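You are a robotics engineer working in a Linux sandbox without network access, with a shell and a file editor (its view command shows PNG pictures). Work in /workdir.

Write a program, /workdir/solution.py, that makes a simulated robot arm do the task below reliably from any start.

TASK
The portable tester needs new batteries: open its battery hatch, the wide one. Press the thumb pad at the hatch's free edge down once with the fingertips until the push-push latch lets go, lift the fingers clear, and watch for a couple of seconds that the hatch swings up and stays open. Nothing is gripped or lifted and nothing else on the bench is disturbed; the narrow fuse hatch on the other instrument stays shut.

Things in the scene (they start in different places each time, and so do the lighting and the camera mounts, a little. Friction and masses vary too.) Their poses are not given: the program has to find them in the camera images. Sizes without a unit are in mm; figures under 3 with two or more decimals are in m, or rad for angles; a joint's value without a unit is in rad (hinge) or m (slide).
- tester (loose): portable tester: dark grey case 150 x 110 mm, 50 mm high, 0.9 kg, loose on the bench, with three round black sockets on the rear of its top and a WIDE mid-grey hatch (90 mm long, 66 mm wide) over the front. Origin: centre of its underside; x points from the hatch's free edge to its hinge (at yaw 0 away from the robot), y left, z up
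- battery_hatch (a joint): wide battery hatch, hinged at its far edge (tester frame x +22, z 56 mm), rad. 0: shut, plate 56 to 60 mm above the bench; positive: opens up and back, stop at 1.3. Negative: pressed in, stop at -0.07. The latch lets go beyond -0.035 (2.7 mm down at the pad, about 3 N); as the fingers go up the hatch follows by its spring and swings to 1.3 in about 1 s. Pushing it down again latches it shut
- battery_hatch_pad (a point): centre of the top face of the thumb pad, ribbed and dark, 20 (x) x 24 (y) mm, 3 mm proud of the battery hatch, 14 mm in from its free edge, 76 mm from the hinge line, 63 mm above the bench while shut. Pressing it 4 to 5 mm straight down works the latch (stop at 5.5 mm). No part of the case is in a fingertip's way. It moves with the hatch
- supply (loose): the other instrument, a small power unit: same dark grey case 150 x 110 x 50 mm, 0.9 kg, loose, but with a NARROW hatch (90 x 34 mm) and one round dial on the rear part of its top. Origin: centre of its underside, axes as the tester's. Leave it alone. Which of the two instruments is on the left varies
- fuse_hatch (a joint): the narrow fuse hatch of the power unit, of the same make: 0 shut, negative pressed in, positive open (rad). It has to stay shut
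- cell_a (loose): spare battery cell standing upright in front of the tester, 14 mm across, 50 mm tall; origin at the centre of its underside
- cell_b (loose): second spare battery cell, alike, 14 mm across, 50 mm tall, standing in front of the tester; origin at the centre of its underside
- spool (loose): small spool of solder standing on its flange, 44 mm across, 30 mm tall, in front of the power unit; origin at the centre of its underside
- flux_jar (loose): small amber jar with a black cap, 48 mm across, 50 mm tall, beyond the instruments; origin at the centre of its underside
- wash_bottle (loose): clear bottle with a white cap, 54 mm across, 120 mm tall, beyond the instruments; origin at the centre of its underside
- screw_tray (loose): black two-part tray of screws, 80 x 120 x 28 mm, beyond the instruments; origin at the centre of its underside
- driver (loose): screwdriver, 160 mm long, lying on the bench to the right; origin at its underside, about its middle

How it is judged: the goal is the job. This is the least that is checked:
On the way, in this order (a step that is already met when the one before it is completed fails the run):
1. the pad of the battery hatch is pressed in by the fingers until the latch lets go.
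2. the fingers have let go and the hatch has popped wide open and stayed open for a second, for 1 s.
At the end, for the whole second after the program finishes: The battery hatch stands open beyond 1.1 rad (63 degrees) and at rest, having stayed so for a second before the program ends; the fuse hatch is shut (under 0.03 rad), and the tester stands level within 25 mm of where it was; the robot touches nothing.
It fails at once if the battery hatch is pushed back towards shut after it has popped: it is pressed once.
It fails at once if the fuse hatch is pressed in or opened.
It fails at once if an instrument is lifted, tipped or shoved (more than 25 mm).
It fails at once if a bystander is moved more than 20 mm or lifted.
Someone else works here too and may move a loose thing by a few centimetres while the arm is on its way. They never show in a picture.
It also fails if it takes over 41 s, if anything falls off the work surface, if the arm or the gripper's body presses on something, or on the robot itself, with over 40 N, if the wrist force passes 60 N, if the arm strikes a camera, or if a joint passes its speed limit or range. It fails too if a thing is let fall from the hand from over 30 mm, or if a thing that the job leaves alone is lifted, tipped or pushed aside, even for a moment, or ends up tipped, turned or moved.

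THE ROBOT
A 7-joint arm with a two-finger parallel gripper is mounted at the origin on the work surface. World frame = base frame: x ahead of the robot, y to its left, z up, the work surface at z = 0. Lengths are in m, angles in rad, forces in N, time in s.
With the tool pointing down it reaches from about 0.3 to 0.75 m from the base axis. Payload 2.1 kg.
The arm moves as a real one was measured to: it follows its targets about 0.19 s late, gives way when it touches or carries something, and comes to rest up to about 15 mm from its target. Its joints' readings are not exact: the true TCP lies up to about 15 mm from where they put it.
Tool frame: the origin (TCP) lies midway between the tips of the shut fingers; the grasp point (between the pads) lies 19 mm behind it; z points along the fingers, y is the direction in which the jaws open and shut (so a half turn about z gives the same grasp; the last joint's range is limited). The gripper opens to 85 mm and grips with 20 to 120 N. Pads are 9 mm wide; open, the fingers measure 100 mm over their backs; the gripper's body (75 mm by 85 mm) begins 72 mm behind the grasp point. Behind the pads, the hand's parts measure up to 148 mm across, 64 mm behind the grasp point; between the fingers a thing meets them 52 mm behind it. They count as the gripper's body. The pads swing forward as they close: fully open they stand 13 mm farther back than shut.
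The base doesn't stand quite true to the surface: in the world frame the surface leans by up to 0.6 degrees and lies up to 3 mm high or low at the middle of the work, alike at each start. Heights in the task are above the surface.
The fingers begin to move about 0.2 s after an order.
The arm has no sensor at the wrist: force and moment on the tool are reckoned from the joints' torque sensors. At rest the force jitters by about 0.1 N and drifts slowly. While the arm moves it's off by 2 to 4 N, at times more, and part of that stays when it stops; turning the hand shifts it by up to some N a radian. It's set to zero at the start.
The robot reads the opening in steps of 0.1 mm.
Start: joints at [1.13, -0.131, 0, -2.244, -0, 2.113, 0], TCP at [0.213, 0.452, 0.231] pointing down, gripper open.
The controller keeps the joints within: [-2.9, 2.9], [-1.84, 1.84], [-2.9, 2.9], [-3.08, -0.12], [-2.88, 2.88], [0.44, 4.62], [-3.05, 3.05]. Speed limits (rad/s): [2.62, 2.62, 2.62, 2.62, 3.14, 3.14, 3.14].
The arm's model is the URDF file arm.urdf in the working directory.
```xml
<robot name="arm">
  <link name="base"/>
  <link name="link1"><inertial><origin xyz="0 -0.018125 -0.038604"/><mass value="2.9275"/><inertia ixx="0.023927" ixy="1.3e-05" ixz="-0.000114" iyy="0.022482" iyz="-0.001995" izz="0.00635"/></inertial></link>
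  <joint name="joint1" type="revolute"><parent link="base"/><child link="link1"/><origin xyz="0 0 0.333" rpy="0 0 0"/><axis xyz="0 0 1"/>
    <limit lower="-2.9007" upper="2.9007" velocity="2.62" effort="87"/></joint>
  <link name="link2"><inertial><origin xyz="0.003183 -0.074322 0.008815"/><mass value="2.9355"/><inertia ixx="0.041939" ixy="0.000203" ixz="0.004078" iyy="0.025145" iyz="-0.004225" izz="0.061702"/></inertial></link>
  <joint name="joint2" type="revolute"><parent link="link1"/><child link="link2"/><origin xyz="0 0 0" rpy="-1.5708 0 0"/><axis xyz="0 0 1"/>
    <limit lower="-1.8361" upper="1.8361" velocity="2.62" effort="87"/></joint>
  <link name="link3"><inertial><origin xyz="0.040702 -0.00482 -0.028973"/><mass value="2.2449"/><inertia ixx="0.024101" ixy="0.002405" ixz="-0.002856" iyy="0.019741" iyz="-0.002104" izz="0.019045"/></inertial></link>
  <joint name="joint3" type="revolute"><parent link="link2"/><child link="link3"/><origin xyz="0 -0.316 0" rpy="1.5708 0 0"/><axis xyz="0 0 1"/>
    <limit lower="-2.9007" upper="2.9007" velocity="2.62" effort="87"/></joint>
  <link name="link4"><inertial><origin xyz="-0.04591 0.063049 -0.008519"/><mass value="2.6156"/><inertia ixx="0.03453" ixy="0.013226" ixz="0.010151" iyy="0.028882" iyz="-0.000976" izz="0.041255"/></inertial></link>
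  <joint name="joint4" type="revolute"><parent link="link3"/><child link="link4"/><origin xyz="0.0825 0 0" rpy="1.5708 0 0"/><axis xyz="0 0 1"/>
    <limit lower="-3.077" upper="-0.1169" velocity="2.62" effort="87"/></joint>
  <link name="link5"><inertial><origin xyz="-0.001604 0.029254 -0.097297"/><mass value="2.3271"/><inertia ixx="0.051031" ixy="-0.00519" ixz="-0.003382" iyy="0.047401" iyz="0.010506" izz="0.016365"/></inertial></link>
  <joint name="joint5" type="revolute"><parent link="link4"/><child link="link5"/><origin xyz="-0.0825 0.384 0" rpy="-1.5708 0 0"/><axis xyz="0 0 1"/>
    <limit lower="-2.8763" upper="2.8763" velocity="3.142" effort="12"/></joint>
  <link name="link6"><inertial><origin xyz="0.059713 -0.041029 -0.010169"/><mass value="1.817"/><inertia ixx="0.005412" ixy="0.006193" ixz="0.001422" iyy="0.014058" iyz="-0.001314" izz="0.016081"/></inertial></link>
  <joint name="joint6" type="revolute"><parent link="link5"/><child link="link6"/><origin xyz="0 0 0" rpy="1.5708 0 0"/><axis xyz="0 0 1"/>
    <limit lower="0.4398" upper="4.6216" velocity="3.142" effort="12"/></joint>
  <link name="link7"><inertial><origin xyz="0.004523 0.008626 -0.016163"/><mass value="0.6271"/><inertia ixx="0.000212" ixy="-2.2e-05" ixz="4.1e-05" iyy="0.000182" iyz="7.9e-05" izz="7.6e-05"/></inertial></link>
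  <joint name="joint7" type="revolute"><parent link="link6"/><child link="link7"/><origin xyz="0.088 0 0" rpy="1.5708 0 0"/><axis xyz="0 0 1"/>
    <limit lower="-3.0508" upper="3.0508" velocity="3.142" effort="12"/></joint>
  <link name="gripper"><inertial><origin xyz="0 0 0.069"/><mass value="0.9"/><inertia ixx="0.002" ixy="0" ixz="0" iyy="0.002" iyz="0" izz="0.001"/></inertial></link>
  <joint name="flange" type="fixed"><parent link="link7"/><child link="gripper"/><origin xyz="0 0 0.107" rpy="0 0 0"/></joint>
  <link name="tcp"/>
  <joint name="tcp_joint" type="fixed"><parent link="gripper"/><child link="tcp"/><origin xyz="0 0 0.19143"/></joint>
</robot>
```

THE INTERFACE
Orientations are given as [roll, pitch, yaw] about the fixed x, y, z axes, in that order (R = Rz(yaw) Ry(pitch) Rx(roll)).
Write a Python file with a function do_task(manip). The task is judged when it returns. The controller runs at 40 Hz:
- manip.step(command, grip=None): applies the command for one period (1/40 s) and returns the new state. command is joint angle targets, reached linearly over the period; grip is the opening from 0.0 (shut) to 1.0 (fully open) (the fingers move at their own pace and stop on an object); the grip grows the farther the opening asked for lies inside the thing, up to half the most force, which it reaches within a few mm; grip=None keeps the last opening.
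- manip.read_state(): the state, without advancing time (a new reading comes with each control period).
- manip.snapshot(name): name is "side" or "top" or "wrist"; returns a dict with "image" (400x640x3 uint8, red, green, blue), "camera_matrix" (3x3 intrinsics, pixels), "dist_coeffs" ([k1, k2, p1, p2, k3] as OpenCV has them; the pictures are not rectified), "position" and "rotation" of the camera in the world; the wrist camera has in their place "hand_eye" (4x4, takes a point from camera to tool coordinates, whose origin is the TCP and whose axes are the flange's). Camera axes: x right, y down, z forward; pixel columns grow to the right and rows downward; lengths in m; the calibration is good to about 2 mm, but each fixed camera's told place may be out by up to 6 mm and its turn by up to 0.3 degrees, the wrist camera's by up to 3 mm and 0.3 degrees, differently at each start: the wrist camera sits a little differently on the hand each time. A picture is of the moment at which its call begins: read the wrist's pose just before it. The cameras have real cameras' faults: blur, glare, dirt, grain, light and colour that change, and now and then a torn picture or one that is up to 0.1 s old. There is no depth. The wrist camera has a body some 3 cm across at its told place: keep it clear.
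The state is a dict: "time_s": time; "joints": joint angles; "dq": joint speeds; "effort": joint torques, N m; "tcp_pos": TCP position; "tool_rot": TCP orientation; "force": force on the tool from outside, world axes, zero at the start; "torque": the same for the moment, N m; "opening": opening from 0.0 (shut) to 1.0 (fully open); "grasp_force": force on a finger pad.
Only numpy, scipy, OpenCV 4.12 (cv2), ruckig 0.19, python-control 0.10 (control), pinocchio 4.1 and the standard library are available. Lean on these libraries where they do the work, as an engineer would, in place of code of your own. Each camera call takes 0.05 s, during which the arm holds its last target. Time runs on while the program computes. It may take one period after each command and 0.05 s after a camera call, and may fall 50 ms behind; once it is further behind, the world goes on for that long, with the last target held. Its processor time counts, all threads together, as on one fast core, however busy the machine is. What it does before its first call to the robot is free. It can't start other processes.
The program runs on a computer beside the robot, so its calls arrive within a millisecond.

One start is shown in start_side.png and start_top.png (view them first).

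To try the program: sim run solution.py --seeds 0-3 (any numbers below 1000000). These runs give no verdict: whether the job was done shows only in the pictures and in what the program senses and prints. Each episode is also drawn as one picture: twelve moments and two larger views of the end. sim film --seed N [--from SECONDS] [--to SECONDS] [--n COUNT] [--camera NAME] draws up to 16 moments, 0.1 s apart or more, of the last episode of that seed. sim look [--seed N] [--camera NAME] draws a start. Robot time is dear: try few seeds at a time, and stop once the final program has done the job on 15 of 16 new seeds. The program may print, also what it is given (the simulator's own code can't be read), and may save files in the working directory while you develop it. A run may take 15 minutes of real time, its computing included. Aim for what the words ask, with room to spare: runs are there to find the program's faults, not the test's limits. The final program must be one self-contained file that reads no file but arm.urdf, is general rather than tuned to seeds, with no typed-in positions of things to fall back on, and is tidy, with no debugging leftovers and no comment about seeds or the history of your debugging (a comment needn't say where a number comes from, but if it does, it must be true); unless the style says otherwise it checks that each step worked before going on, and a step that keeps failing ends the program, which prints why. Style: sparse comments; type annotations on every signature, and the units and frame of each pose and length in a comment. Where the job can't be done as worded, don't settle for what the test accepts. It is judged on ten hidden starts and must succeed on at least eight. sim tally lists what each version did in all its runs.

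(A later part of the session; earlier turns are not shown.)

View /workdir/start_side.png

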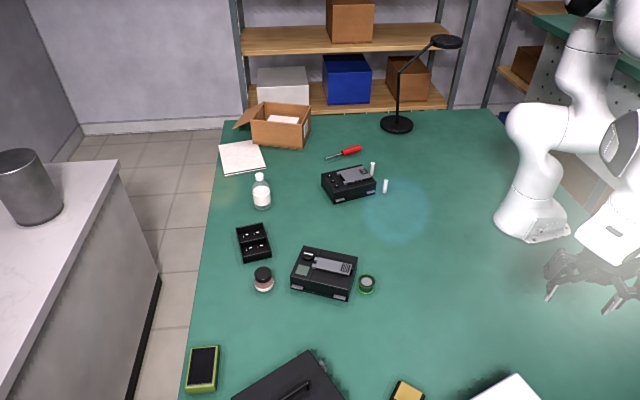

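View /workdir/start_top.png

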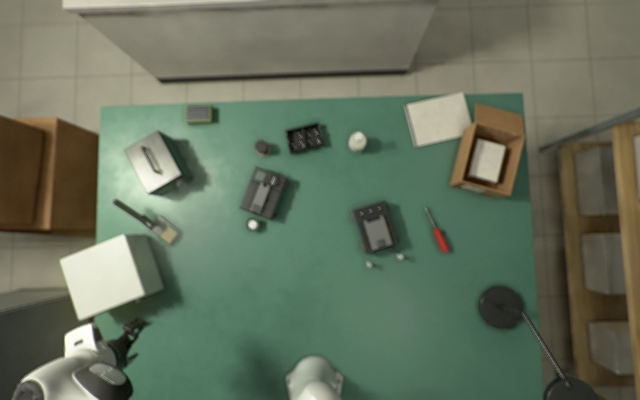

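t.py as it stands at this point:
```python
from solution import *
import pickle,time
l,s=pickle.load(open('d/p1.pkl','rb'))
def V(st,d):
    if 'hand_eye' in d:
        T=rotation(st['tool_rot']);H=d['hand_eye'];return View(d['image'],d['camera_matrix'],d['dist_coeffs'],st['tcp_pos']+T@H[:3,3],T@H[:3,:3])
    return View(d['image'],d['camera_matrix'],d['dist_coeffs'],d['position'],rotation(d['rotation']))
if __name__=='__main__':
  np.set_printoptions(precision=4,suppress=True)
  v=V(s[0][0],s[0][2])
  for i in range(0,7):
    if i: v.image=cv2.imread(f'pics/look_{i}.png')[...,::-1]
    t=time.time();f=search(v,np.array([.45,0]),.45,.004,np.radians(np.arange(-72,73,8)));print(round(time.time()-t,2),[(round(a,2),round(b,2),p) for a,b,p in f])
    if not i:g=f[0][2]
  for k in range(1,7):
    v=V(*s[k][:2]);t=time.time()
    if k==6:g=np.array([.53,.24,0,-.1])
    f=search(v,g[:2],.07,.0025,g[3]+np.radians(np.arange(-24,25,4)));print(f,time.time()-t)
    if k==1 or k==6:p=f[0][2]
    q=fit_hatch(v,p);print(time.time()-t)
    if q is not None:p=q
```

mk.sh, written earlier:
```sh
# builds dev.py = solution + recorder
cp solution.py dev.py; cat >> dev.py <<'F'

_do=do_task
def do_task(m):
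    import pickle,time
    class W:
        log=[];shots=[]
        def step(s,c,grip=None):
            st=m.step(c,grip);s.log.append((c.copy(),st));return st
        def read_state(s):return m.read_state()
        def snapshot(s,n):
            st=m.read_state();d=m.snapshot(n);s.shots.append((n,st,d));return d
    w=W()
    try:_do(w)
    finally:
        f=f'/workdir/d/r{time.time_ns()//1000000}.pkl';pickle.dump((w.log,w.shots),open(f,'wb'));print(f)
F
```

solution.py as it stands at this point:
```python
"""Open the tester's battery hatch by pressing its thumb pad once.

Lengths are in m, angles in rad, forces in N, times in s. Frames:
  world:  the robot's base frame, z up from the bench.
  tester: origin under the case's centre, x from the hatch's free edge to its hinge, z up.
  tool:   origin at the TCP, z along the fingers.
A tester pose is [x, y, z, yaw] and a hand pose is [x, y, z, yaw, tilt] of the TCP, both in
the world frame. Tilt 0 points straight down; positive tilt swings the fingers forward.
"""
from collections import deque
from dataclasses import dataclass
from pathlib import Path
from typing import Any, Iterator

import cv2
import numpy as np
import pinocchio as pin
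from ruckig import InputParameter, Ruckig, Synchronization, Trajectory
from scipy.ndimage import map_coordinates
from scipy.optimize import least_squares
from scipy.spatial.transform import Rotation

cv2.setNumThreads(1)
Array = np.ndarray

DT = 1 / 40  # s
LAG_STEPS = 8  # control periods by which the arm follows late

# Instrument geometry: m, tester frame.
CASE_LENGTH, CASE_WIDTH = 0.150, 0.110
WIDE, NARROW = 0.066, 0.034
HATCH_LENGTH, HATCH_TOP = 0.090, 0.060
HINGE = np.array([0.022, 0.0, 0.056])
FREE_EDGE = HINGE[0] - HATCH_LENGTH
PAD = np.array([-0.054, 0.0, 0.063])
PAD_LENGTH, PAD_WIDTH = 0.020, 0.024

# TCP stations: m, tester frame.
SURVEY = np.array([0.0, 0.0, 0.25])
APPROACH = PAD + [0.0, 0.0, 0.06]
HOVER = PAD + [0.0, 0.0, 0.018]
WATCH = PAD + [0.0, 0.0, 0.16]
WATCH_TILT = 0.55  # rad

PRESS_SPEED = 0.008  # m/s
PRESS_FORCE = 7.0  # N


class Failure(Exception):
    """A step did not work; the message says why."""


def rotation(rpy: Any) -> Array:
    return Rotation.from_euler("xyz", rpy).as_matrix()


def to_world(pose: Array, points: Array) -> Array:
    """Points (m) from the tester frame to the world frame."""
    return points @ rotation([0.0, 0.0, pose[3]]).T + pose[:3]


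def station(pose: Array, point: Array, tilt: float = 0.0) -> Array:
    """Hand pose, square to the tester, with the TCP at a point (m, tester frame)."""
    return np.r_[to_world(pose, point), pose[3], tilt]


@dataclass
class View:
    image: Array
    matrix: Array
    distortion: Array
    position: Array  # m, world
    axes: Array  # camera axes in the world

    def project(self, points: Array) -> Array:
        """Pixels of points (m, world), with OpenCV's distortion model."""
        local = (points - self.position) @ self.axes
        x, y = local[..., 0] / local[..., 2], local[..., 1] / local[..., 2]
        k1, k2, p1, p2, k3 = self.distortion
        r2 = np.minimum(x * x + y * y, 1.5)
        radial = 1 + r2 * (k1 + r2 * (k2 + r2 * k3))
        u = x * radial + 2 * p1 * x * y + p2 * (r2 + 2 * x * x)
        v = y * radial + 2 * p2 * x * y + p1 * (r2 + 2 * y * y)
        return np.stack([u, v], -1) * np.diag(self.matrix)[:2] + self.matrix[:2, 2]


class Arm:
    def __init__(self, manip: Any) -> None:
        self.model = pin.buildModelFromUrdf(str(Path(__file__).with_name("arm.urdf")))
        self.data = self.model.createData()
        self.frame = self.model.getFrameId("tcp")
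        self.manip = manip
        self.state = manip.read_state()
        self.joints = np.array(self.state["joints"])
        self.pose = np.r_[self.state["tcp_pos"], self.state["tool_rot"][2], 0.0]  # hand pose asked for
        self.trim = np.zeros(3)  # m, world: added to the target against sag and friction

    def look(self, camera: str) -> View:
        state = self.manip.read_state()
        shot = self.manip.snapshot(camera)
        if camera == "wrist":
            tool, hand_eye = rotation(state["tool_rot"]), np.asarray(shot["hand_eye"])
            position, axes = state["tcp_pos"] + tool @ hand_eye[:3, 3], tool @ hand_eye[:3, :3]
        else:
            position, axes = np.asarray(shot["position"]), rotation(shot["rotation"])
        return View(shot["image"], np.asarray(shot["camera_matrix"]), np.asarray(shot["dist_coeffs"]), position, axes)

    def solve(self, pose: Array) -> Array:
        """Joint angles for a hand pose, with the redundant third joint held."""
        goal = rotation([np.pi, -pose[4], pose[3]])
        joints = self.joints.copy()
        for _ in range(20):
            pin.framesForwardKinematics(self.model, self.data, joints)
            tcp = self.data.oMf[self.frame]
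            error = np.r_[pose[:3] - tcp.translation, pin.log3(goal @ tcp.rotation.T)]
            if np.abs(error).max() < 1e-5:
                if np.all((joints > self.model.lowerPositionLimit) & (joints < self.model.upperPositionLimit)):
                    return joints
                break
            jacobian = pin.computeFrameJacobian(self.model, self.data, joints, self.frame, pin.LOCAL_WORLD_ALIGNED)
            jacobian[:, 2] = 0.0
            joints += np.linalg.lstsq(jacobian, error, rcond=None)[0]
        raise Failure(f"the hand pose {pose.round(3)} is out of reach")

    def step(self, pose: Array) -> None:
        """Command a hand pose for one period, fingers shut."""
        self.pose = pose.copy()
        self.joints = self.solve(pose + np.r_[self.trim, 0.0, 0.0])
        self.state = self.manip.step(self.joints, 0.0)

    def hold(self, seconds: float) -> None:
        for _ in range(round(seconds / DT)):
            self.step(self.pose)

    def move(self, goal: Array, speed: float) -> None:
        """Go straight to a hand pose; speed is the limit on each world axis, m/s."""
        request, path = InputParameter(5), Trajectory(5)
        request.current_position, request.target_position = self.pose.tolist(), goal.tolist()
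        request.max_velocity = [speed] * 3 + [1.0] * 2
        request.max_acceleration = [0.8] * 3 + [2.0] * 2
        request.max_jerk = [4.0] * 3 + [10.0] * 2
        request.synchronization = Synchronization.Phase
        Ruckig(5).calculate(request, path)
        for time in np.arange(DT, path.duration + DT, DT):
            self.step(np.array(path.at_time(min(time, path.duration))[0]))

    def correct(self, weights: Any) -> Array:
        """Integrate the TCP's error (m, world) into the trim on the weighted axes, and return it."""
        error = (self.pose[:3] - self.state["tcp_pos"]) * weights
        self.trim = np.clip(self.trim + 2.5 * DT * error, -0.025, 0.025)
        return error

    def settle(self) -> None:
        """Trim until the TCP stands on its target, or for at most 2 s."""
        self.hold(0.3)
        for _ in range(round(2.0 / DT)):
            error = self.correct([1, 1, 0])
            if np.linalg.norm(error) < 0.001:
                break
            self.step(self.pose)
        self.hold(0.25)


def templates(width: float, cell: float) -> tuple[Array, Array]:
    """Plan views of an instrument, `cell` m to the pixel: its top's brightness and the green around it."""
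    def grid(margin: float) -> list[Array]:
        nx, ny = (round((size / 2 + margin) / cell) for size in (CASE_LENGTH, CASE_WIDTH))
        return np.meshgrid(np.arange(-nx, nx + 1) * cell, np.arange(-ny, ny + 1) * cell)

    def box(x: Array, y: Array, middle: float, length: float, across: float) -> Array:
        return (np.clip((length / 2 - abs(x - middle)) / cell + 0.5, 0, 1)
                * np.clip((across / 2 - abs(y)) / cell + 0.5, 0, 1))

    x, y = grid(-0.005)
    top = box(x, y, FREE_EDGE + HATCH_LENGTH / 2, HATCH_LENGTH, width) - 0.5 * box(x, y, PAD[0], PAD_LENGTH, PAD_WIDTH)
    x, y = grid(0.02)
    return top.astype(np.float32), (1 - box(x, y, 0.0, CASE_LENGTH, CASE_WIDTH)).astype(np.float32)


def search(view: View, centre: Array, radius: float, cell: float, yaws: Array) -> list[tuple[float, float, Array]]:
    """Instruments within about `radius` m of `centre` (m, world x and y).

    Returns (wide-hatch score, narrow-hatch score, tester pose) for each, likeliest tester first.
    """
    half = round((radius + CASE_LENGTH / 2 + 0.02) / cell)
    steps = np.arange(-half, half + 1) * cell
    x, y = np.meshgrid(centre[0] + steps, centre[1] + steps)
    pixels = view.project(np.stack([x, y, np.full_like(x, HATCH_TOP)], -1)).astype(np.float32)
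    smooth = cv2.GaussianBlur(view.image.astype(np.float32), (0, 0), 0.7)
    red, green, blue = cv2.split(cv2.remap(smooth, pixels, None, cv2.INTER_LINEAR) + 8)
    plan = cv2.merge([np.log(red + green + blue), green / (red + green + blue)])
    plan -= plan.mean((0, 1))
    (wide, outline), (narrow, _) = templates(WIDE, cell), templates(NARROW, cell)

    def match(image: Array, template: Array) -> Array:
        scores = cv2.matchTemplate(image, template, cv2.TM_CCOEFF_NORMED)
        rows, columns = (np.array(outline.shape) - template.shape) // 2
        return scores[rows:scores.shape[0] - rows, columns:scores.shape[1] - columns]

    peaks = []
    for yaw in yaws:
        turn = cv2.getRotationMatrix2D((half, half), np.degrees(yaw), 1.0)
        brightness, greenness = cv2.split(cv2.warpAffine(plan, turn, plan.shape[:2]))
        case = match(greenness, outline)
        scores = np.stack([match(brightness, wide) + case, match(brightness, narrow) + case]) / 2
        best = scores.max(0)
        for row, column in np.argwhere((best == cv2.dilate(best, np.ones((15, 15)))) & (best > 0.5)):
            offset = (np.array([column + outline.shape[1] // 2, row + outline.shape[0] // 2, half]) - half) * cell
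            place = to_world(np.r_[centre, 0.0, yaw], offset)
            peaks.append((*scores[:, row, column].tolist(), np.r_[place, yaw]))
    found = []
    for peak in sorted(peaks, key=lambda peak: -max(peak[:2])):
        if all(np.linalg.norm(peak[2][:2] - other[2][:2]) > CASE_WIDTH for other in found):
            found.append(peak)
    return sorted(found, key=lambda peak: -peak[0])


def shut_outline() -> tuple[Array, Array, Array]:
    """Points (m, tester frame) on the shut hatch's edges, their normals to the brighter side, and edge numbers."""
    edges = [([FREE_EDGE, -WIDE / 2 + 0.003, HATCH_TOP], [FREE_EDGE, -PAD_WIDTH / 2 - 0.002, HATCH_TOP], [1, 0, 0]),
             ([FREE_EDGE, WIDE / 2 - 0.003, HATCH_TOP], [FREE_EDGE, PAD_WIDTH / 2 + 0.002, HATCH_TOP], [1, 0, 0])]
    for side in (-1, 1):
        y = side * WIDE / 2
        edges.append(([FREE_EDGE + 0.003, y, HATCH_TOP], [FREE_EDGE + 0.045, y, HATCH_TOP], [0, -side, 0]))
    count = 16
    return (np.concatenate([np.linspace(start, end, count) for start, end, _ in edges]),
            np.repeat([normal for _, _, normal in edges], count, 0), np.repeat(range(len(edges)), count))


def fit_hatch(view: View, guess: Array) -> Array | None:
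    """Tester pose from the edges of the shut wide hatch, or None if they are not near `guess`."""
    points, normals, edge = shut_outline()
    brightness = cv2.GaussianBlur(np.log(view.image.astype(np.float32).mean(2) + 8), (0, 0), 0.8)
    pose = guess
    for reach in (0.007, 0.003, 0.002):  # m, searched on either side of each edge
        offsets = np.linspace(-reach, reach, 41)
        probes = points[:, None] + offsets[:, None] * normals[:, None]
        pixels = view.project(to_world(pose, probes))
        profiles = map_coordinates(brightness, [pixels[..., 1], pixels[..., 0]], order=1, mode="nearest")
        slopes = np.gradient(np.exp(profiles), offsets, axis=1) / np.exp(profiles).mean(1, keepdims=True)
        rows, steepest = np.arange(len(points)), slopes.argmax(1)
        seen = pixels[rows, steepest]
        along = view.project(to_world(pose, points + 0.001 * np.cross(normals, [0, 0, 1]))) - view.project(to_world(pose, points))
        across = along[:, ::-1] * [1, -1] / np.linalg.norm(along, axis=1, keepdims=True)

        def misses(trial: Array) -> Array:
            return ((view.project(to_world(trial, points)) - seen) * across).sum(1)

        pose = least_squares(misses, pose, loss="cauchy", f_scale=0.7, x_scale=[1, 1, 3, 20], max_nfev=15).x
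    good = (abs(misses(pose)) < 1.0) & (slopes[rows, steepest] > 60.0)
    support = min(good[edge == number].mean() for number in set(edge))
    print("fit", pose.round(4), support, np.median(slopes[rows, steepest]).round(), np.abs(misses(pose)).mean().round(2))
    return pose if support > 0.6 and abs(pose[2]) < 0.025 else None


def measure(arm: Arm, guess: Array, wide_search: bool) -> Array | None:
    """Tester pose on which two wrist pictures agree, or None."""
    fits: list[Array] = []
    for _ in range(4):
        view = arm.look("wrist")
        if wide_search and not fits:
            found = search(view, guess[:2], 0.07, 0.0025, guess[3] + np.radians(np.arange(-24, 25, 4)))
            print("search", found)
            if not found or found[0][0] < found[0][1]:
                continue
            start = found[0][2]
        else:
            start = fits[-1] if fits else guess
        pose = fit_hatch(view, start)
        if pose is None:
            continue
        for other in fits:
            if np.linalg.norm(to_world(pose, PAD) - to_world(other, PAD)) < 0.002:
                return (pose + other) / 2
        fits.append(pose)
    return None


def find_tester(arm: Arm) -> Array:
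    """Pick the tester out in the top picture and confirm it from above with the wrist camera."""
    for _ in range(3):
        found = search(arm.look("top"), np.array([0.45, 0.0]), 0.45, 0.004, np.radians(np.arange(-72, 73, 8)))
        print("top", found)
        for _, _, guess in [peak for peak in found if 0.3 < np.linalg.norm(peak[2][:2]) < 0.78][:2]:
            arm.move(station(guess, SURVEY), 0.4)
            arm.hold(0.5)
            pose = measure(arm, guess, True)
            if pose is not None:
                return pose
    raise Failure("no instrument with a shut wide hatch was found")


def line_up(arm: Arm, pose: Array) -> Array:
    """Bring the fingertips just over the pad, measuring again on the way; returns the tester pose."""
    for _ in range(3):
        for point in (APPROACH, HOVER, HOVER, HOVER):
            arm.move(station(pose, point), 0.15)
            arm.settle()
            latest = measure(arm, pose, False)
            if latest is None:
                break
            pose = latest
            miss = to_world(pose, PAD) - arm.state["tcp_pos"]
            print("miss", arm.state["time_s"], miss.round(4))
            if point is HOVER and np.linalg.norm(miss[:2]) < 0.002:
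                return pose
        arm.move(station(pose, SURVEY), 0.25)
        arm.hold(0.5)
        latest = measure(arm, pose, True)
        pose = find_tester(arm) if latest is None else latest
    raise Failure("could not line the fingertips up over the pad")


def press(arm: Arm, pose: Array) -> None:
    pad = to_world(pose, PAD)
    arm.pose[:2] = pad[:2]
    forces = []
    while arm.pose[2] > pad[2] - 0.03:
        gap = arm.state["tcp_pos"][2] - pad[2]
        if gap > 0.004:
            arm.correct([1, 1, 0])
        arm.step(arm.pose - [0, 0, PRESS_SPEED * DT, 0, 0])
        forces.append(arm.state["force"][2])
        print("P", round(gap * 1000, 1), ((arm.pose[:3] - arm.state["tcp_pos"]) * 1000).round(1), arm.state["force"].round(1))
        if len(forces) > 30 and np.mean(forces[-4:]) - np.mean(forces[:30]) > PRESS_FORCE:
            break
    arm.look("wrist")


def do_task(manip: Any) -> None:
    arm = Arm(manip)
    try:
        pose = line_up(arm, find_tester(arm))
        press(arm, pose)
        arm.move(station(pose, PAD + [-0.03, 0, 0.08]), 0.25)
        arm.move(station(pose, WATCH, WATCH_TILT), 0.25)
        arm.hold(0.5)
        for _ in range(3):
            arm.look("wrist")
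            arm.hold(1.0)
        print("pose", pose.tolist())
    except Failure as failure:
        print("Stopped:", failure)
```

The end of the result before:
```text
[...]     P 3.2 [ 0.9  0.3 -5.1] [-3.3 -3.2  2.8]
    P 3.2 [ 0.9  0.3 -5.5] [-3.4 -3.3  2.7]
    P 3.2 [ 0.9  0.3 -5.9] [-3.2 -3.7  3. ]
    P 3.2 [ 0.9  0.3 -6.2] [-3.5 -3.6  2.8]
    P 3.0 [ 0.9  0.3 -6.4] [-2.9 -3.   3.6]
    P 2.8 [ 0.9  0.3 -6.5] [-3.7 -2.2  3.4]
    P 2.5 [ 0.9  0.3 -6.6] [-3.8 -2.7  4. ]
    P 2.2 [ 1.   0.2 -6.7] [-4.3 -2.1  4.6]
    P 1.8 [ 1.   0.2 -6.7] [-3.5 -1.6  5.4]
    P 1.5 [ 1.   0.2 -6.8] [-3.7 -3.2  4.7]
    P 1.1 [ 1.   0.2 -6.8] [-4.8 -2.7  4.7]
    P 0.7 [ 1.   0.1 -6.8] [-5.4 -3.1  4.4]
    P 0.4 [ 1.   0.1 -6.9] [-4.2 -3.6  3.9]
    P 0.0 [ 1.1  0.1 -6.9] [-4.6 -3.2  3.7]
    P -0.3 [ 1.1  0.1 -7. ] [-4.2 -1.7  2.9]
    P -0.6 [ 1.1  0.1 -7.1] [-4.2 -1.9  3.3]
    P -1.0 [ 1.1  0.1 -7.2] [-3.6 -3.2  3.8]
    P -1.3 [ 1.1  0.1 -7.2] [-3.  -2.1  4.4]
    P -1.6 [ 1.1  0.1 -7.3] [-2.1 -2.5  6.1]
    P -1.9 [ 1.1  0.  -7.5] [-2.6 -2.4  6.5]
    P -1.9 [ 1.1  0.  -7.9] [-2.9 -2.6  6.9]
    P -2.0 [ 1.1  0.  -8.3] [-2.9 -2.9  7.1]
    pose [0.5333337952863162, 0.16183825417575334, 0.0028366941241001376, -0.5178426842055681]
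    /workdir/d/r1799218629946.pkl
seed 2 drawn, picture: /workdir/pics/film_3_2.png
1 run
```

```bash
cd /workdir; cat > sh.py <<'E'
import pickle,cv2,numpy as np,sys
l,s=pickle.load(open(sys.argv[1],'rb'))
I=[cv2.convertScaleAbs(x[2]['image'][...,::-1],alpha=1.4) for x in s]
I=[I[int(k)] for k in sys.argv[2:]]
cv2.imwrite('m.png',np.vstack([np.hstack(I[k:k+2]) for k in range(0,len(I),2)]))
E
python3 sh.py $(ls d/r*|tail -1) 1 3 -5 -4 -3 -1; sim film --seed 2 --from 12.5 --to 15.5 --n 12 --camera wrist
```

View /workdir/m.png

View /workdir/pics/film_3_2.png

```text
picture: /workdir/pics/part_0_2.png
```

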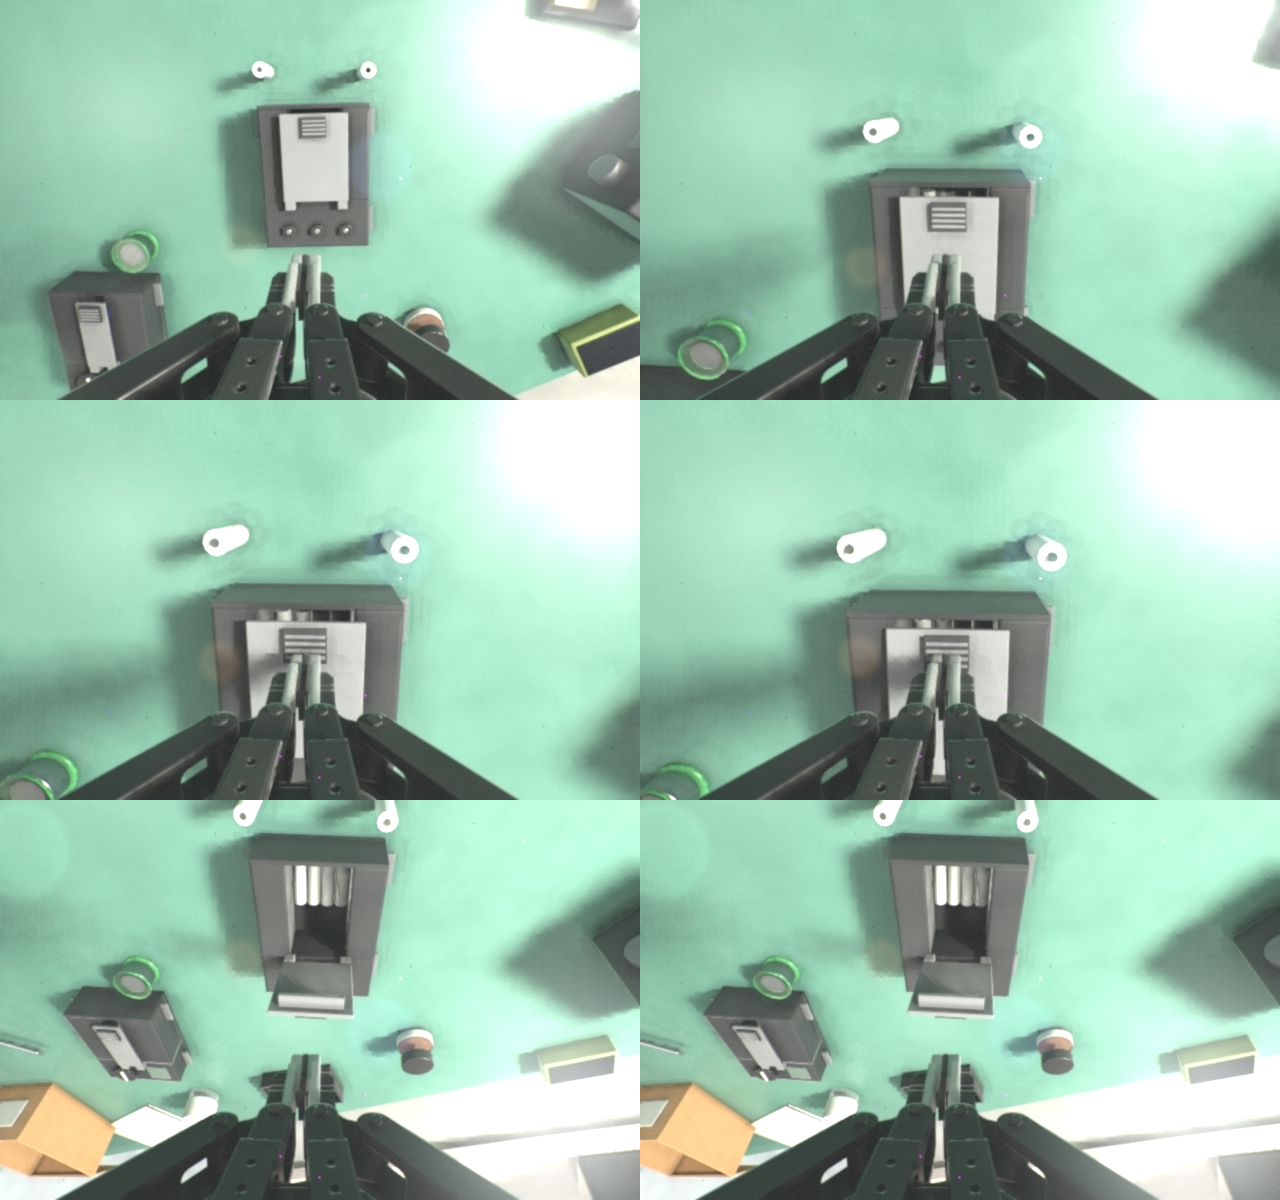

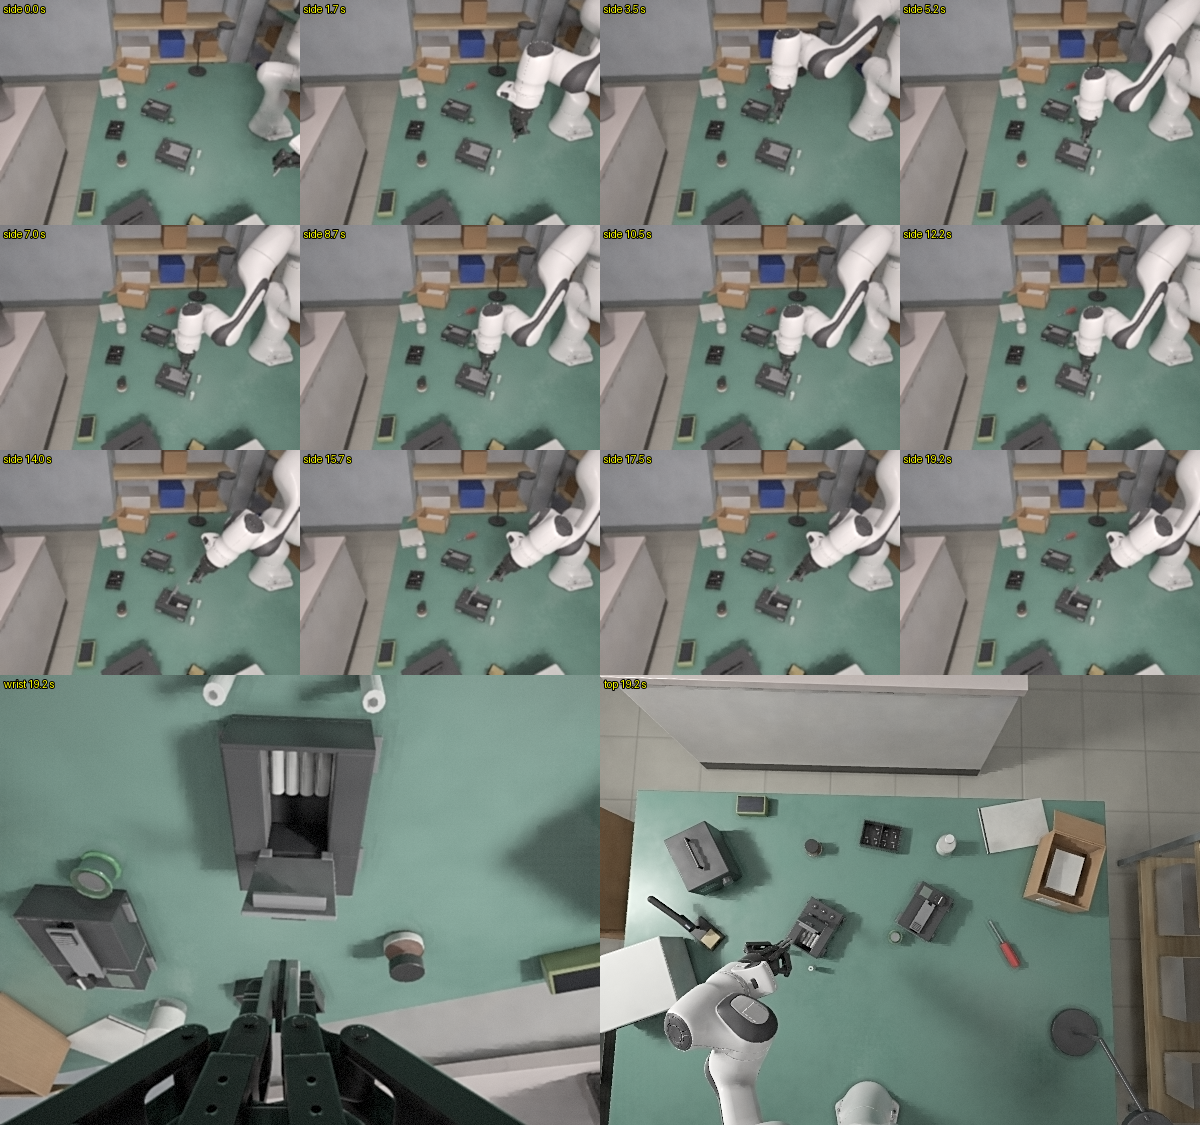

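```bash
cd /workdir; cat > z.py <<'E'
from t import *
import sys
O=[]
l,s2=pickle.load(open(sys.argv[1],'rb'))
for st,d in [s[1][:2],s[4][:2],s2[1][1:],s2[-5][1:],s2[-4][1:],s2[-1][1:]]:
    v=V(st,d);T=rotation(st['tool_rot'])
    im=cv2.resize(cv2.convertScaleAbs(d['image'][215:305,260:350,::-1],alpha=1.5),None,fx=6,fy=6,interpolation=cv2.INTER_CUBIC)
    for p in [(0,0,0),(-.0045,.007,0),(-.0045,-.007,0)]:
        u=(v.project(st['tcp_pos']+T@p)-[260,215]+.5)*6;cv2.circle(im,tuple(u.astype(int).tolist()),3,(0,0,255),-1)
    O.append(im);print(d['hand_eye'][:3,3])
cv2.imwrite('m.png',np.vstack([np.hstack(O[:3]),np.hstack(O[3:])]))
E
python3 z.py $(ls d/r*|tail -1)
```

View /workdir/m.png

View /workdir/pics/part_0_2.png

```text
[-0.08494565 -0.00795436 -0.17127468]
[-0.08494565 -0.00795436 -0.17127468]
[-0.08494387 -0.00795357 -0.17127621]
[-0.08494387 -0.00795357 -0.17127621]
[-0.08494387 -0.00795357 -0.17127621]
[-0.08494387 -0.00795357 -0.17127621]
```

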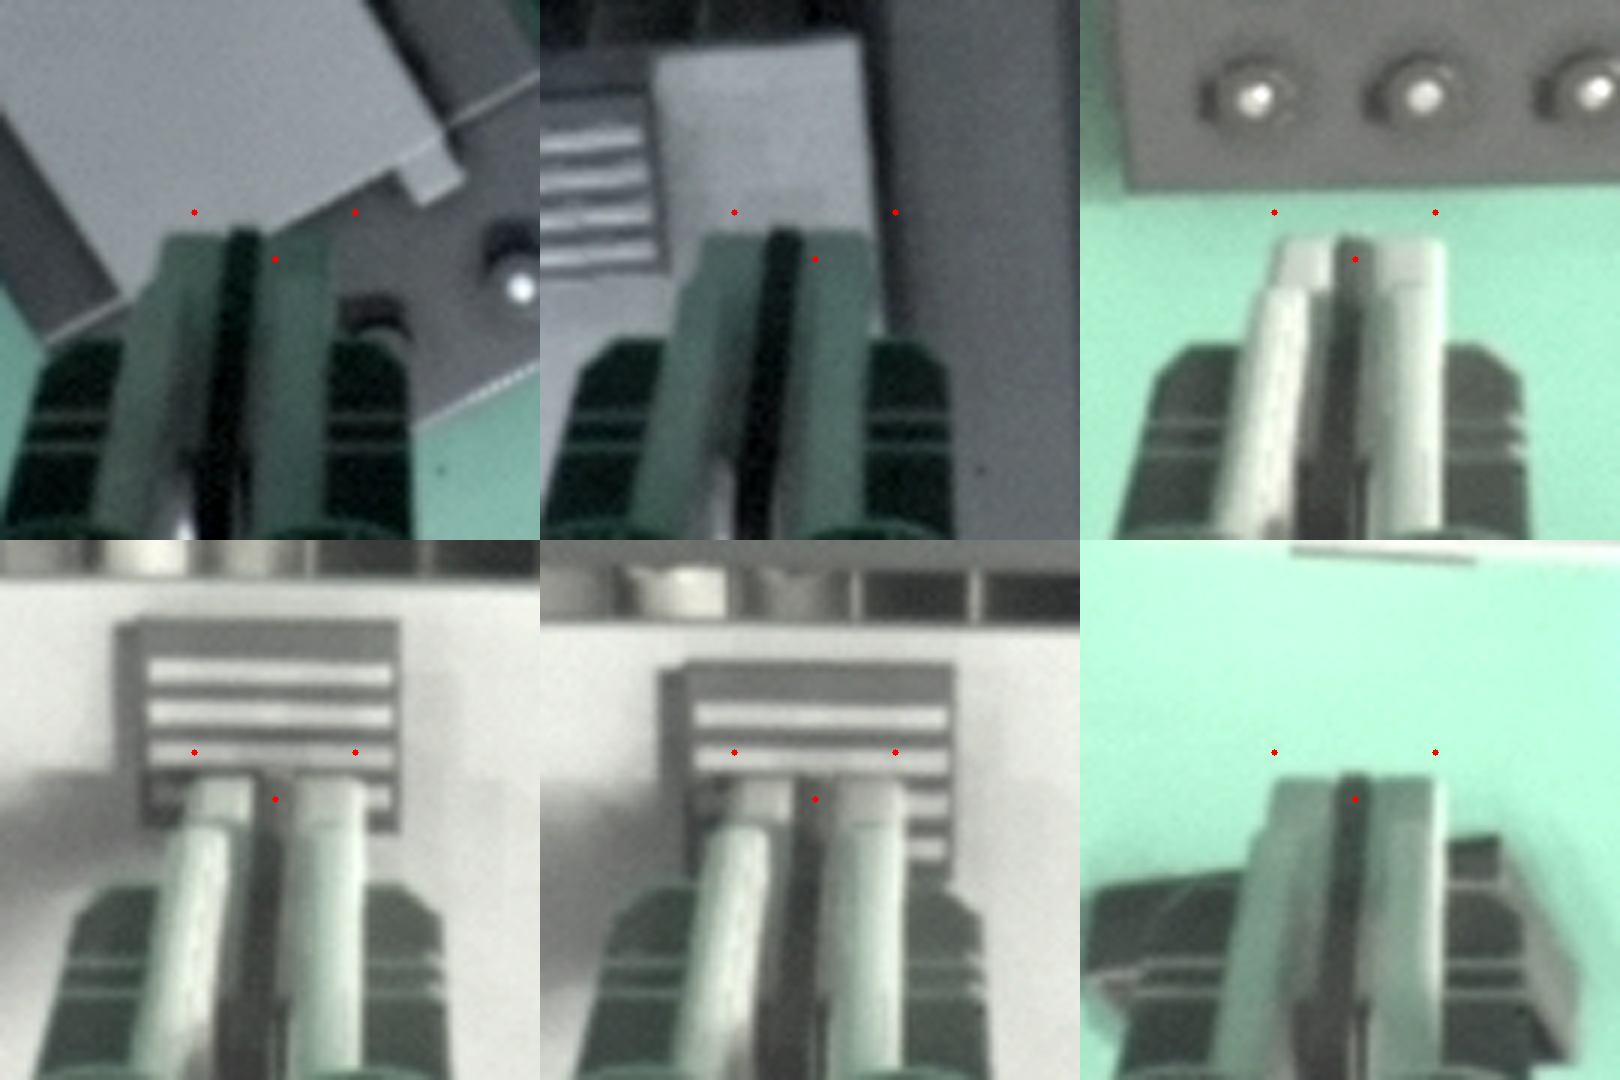

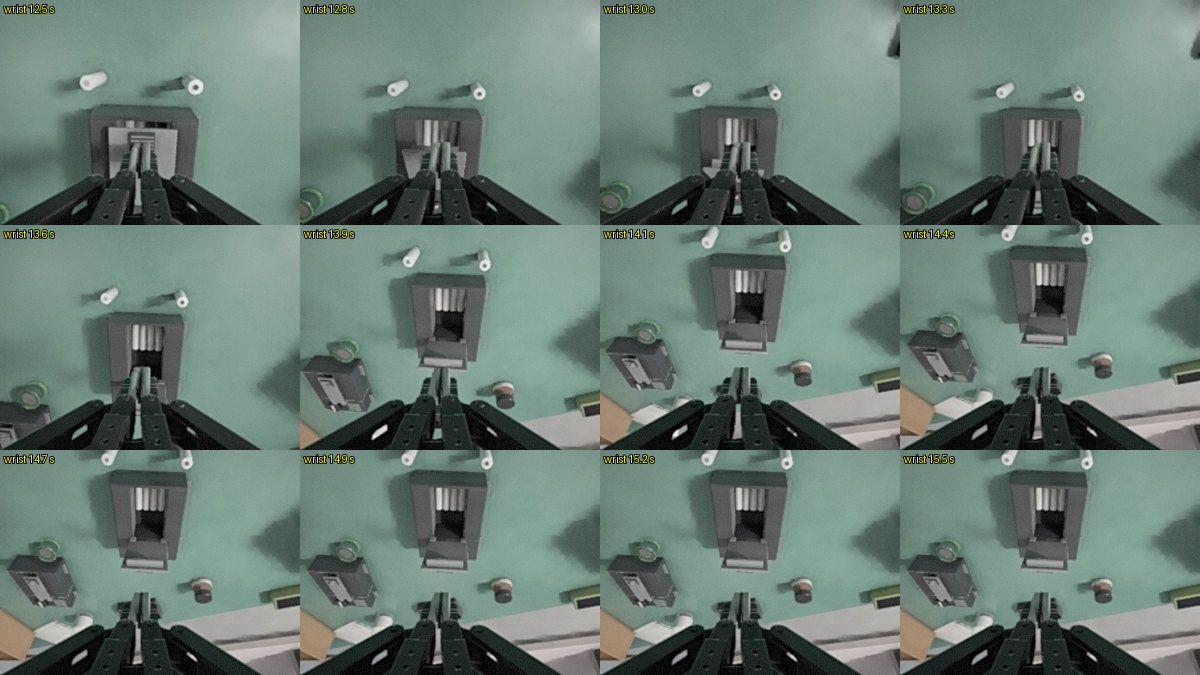

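```bash
cd /workdir; python3 - <<'E'
s=open('solution.py').read()
def rep(a,b):
    global s
    assert s.count(a)==1,a
    s=s.replace(a,b)
rep('from collections import deque\n','');rep('from pathlib import Path\n','');rep('Any, Iterator','Any')
rep('str(Path(__file__).with_name("arm.urdf"))','"arm.urdf"')
rep('LAG_STEPS = 8  # control periods by which the arm follows late\n','TIME_LIMIT = 40.0  # s\n')
rep('''        self.pose = pose.copy()
''','''        if self.state["time_s"] > TIME_LIMIT:
            raise Failure("out of time")
        self.pose = pose.copy()
''')
rep('''PRESS_FORCE = 7.0  # N
''','''STOP_FORCE = 7.0  # N: well over the latch's 3 N
FORCE_LIMIT = 14.0  # N
OPEN_ANGLE = 1.1  # rad
''')
a=s.index('    def correct(');b=s.index('def templates')
s=s[:a]+'''    def correct(self) -> float:
        """Integrate the TCP's horizontal error into the trim; returns its size, m."""
        error = self.pose[:2] - self.state["tcp_pos"][:2]
        self.trim[:2] = np.clip(self.trim[:2] + 2.5 * DT * error, -0.025, 0.025)
        return float(np.linalg.norm(error))

    def settle(self) -> None:
        """Come to rest over the target, and book the sag so that the next move ends at its height."""
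        self.hold(0.3)
        for _ in range(round(2.0 / DT)):
            if self.correct() < 0.001:
                break
            self.step(self.pose)
        self.hold(0.25)
        sag = self.pose[2] - self.state["tcp_pos"][2]
        self.pose[2] -= sag
        self.trim[2] += sag


def box(x: Array, y: Array, middle: float, length: float, width: float, blur: float) -> Array:
    """1 inside a rectangle centred on the tester's x axis, 0 outside; m, tester frame."""
    return (np.clip((length / 2 - abs(x - middle)) / blur + 0.5, 0, 1)
            * np.clip((width / 2 - abs(y)) / blur + 0.5, 0, 1))


def top_shade(x: Array, y: Array, width: float, blur: float) -> Array:
    """Relative brightness of an instrument's top with a shut hatch `width` across; m, tester frame."""
    hatch = box(x, y, FREE_EDGE + HATCH_LENGTH / 2, HATCH_LENGTH, width, blur)
    return hatch - 0.5 * box(x, y, PAD[0], PAD_LENGTH, PAD_WIDTH, blur)


'''+s[b:]
a=s.index('    def box(x: Array, y: Array, middle: float, length: float, across');b=s.index('def search')
s=s[:a]+'''    top = top_shade(*grid(-0.005), width, cell)
    bench = 1 - box(*grid(0.02), 0.0, CASE_LENGTH, CASE_WIDTH, cell)
    return top.astype(np.float32), bench.astype(np.float32)


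'''+s[b:]
a=s.index('def fit_hatch');b=s.index('def measure')
s=s[:a]+'''def sample(image: Array, pixels: Array) -> Array:
    return map_coordinates(image, [pixels[..., 1], pixels[..., 0]], order=1, mode="nearest")


def edge_misses(pose: Array, view: View, points: Array, seen: Array, across: Array) -> Array:
    """Pixels by which edge points (m, tester frame) miss where they were seen, across each edge."""
    return ((view.project(to_world(pose, points)) - seen) * across).sum(1)


def fit_hatch(view: View, guess: Array) -> Array | None:
    """Tester pose from the edges of the shut wide hatch, or None if they are not near `guess`."""
    points, normals, edge = shut_outline()
    grey = cv2.GaussianBlur(view.image.astype(np.float32).mean(2), (0, 0), 0.8)
    pose = guess
    for reach in (0.007, 0.003, 0.002):  # m, searched on either side of each edge
        offsets = np.linspace(-reach, reach, 41)
        pixels = view.project(to_world(pose, points[:, None] + offsets[:, None] * normals[:, None]))
        slopes = np.gradient(sample(grey, pixels), axis=1)
        seen = pixels[np.arange(len(points)), slopes.argmax(1)]
        ahead = points + 0.001 * np.cross(normals, [0, 0, 1])
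        along = view.project(to_world(pose, ahead)) - view.project(to_world(pose, points))
        across = along[:, ::-1] * [1, -1] / np.linalg.norm(along, axis=1, keepdims=True)
        fit = least_squares(edge_misses, pose, args=(view, points, seen, across),
                            loss="cauchy", f_scale=0.7, x_scale=[1, 1, 3, 20], max_nfev=15)
        pose = fit.x
    good = (abs(fit.fun) < 1.0) & (slopes.max(1) > 0.25 * np.median(slopes.max(1)))
    support = min(good[edge == number].mean() for number in set(edge))
    x, y = np.meshgrid(np.linspace(FREE_EDGE - 0.005, PAD[0], 20), np.linspace(-0.045, 0.045, 60))
    front = sample(grey, view.project(to_world(pose, np.stack([x, y, np.full_like(x, HATCH_TOP)], -1))))
    likeness = np.corrcoef(front.ravel(), top_shade(x, y, WIDE, 0.001).ravel())[0, 1]
    print("fit", pose.round(4), support, likeness.round(2))
    return pose if support > 0.55 and likeness > 0.65 and abs(pose[2]) < 0.025 else None


def hatch_angle(view: View, pose: Array) -> float:
    """Angle at which the outline of the hatch's outer end best matches the picture's colour edges."""
    angles = np.arange(0.0, 1.5, 0.01)
    channels = cv2.split(np.sqrt(cv2.GaussianBlur(view.image.astype(np.float32), (0, 0), 0.8)))
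    turns = Rotation.from_euler("y", angles).as_matrix()
    length, half, thickness = HATCH_LENGTH, WIDE / 2, HATCH_TOP - HINGE[2]
    edges = [([-length, -half, thickness], [-length, half, thickness])]  # m, from the hinge, hatch shut
    edges += [([-length, y, 0.0], [-0.6 * length, y, 0.0]) for y in (-half, half)]
    shifts = np.arange(-0.008, 0.0081, 0.0005)[:, None, None, None] * [0, 1, 0]
    score = np.ones((len(shifts), len(angles)))
    for start, end in edges:
        points = HINGE + np.einsum("aij,nj->ani", turns, np.linspace(start, end, 12))
        pixels = view.project(to_world(pose, points + shifts))
        along = pixels[..., -1:, :] - pixels[..., :1, :]
        across = 1.5 * along[..., ::-1] * [1, -1] / np.linalg.norm(along, axis=-1, keepdims=True)
        steps = [sample(channel, pixels + across) - sample(channel, pixels - across) for channel in channels]
        score *= np.median(np.linalg.norm(steps, axis=0), axis=-1)
    hatch_angle.score = score
    return float(angles[score.max(0).argmax()])


'''+s[b:]
a=s.index('def press')
s=s[:a]+'''def press(arm: Arm, pose: Array) -> bool:
    """Push the pad straight down until the hatch is felt on its stop; False if it never is."""
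    pad = to_world(pose, PAD)  # m, world
    arm.pose[:2] = pad[:2]
    forces, heights = [], []  # upward N; m above the shut pad, world z
    while arm.pose[2] > pad[2] - 0.04 and arm.state["tcp_pos"][2] > pad[2] - 0.014:
        arm.step(arm.pose - [0.0, 0.0, PRESS_SPEED * DT, 0.0, 0.0])
        forces.append(arm.state["force"][2])
        heights.append(arm.state["tcp_pos"][2] - pad[2])
        if heights[-1] > 0.006:
            arm.correct()
        if len(forces) < 10:
            continue
        push = np.mean(forces[-4:]) - np.median(forces[:40])
        stalled = heights[-6] - heights[-1] < 0.25 * PRESS_SPEED * 5 * DT
        if push > FORCE_LIMIT or (push > STOP_FORCE and stalled):
            print("stop", push, heights[-1], arm.state["tcp_pos"] - pad)
            arm.look("wrist")
            return True
    return False


def do_task(manip: Any) -> None:
    arm = Arm(manip)
    try:
        pose = line_up(arm, find_tester(arm))
        print(press(arm, pose))
        arm.move(station(pose, CLEAR), 0.25)
        arm.move(station(pose, WATCH, WATCH_TILT), 0.25)
        arm.hold(0.5)
        for _ in range(3):
            print(hatch_angle(arm.look("wrist"), pose))
            arm.hold(1.0)
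        print("pose", pose.tolist())
    except Failure as failure:
        print("Stopped:", failure)
'''
rep('WATCH = ','CLEAR = PAD + [-0.03, 0.0, 0.08]  # up and back, out of the hatch\'s swing\nWATCH = ')
rep('print("top", found)','print("top", [(round(a,2),round(b,2)) for a,b,_ in found[:3]])')
s+='\n\n'
open('solution.py','w').write(s)
E
cat >> mk.sh <<'E'
sed -i 's/pickle.dump((w.log,w.shots),/pickle.dump((w.log,w.shots),/' dev.py
E
sh mk.sh; sim run dev.py --seeds 3-6 | cut -c1-200 | tee run4.txt
```

```text
seed 3: ran (20.49 s, 0.07 s of it while the program computed)
  peaks (forces smoothed over 0.04 s; joint_speed as a share of its limit): {'wrist_N': 8.67, 'joint_speed': 0.43}
  printed:
    top [(0.92, 0.75), (0.58, 0.82), (0.55, 0.45)]
    search [(0.9170158505439758, 0.7334734201431274, array([ 0.50388206, -0.20885808,  0.        ,  0.06981317]))]
    fit [ 0.5023 -0.2088  0.0047  0.0651] 1.0 0.88
    fit [ 0.5023 -0.2086  0.0042  0.0686] 1.0 0.88
    fit [ 0.5022 -0.2075  0.0027  0.0753] 0.9375 0.87
    fit [ 0.5022 -0.2076  0.0026  0.074 ] 0.9375 0.87
    miss 6.0167 [ 0.0002  0.0007 -0.0609]
    fit [ 0.5014 -0.2065  0.0039  0.08  ] 0.9375 0.8
    fit [ 0.5016 -0.2065  0.0035  0.0807] 1.0 0.8
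    miss 8.4917 [-0.0011  0.001  -0.0121]
    stop 7.009345705048809 -0.007100435926010104 [-0.00060465  0.00018356 -0.00710044]
    True
    1.24
    1.24
    1.24
    pose [0.5014814933482472, -0.20647919670569306, 0.0036901394629467723, 0.08033519735426917]
    /workdir/d/r1799218735015.pkl
seed 4: ran (20.37 s, 0.07 s of it while the program computed)
  peaks (forces smoothed over 0.04 s; joint_speed as a share of its limit): {'wrist_N': 7.93, 'joint_speed': 0.34}
  printed:
    top [(0.9, 0.74), (0.62, 0.84), (0.57, 0.46)]
    search [(0.8906794786453247, 0.7174422740936279, array([ 0.64221315,  0.18588869,  0.        , -0.55850536]))]
    fit [ 0.6417  0.187   0.0076 -0.5162] 0.9375 0.87
    fit [ 0.6417  0.1869  0.0072 -0.5165] 0.875 0.87
    fit [ 0.639   0.1874  0.005  -0.5352] 0.875 0.88
    fit [ 0.6391  0.1873  0.0049 -0.535 ] 0.875 0.88
    miss 5.9917 [-0.0019  0.0012 -0.0612]
    fit [ 0.6387  0.188   0.0045 -0.528 ] 0.9375 0.87
    fit [ 0.6386  0.1881  0.0048 -0.5287] 0.9375 0.87
    miss 8.5917 [-0.0006  0.0003 -0.0128]
    stop 7.168121474539135 -0.0030535053530620915 [-1.46646379e-03 -4.98512429e-05 -3.05350535e-03]
    True
    1.25
    1.25
    1.25
    pose [0.6386286544611417, 0.18803519534607635, 0.004693044096778595, -0.52835743970964]
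    /workdir/d/r1799218735291.pkl
seed 5: ran (20.04 s, 0.07 s of it while the program computed)
  peaks (forces smoothed over 0.04 s; joint_speed as a share of its limit): {'wrist_N': 8.05, 'joint_speed': 0.44}
  printed:
    top [(0.93, 0.76), (0.58, 0.51), (0.55, 0.75)]
    search [(0.8786338567733765, 0.7034250497817993, array([ 0.49526414, -0.21219663,  0.        , -0.27925268]))]
    fit [ 0.4932 -0.2133  0.0012 -0.2942] 1.0 0.84
    fit [ 0.4932 -0.2133  0.0015 -0.2927] 1.0 0.84
    fit [ 0.4932 -0.2123  0.0006 -0.2893] 0.9375 0.85
    fit [ 0.4928 -0.2122  0.0014 -0.2902] 1.0 0.86
    miss 5.9917 [ 0.      0.0008 -0.0595]
    fit [ 0.4923 -0.2118  0.0009 -0.2968] 0.75 0.73
    fit [ 0.4923 -0.2119  0.0009 -0.2981] 0.625 0.72
    miss 8.4167 [-0.0009  0.0011 -0.0135]
    stop 7.067446846571548 -0.004444753791257305 [-0.00063268  0.00024076 -0.00444475]
    True
    1.28
    1.28
    1.28
    pose [0.49230936494292665, -0.21184024017660796, 0.0009245983113659464, -0.29747174720537073]
    /workdir/d/r1799218734734.pkl
seed 6: ran (20.43 s, 0.06 s of it while the program computed)
  peaks (forces smoothed over 0.04 s; joint_speed as a share of its limit): {'wrist_N': 9.66, 'joint_speed': 0.34}
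  printed:
    top [(0.88, 0.73), (0.6, 0.51), (0.56, 0.49)]
    search [(0.9119570255279541, 0.7192640900611877, array([ 0.57890244,  0.1652908 ,  0.        , -0.20943951]))]
    fit [ 0.5782  0.1669  0.0058 -0.1792] 0.9375 0.9
    fit [ 0.5781  0.1669  0.0056 -0.1777] 1.0 0.9
    fit [ 0.5762  0.1681  0.0066 -0.1767] 1.0 0.92
    fit [ 0.5762  0.1682  0.0065 -0.1736] 0.9375 0.91
    miss 5.5833 [-0.0016  0.0009 -0.0581]
    fit [ 0.5754  0.1686  0.0067 -0.1738] 0.9375 0.91
    fit [ 0.5755  0.1687  0.0067 -0.1717] 0.875 0.91
    miss 8.0833 [-0.0012  0.0003 -0.0125]
    stop 7.023740526135957 -0.006453651206455649 [-0.0010412   0.00026672 -0.00645365]
    True
    1.24
    1.24
    1.24
    pose [0.5754492557623307, 0.16866720197567414, 0.006697898769414412, -0.17274441323871148]
    /workdir/d/r1799218735827.pkl
seed 3 drawn, picture: /workdir/pics/film_7_3.png
seed 4 drawn, picture: /workdir/pics/film_7_4.png
seed 5 drawn, picture: /workdir/pics/film_7_5.png
seed 6 drawn, picture: /workdir/pics/film_7_6.png
4 run
```

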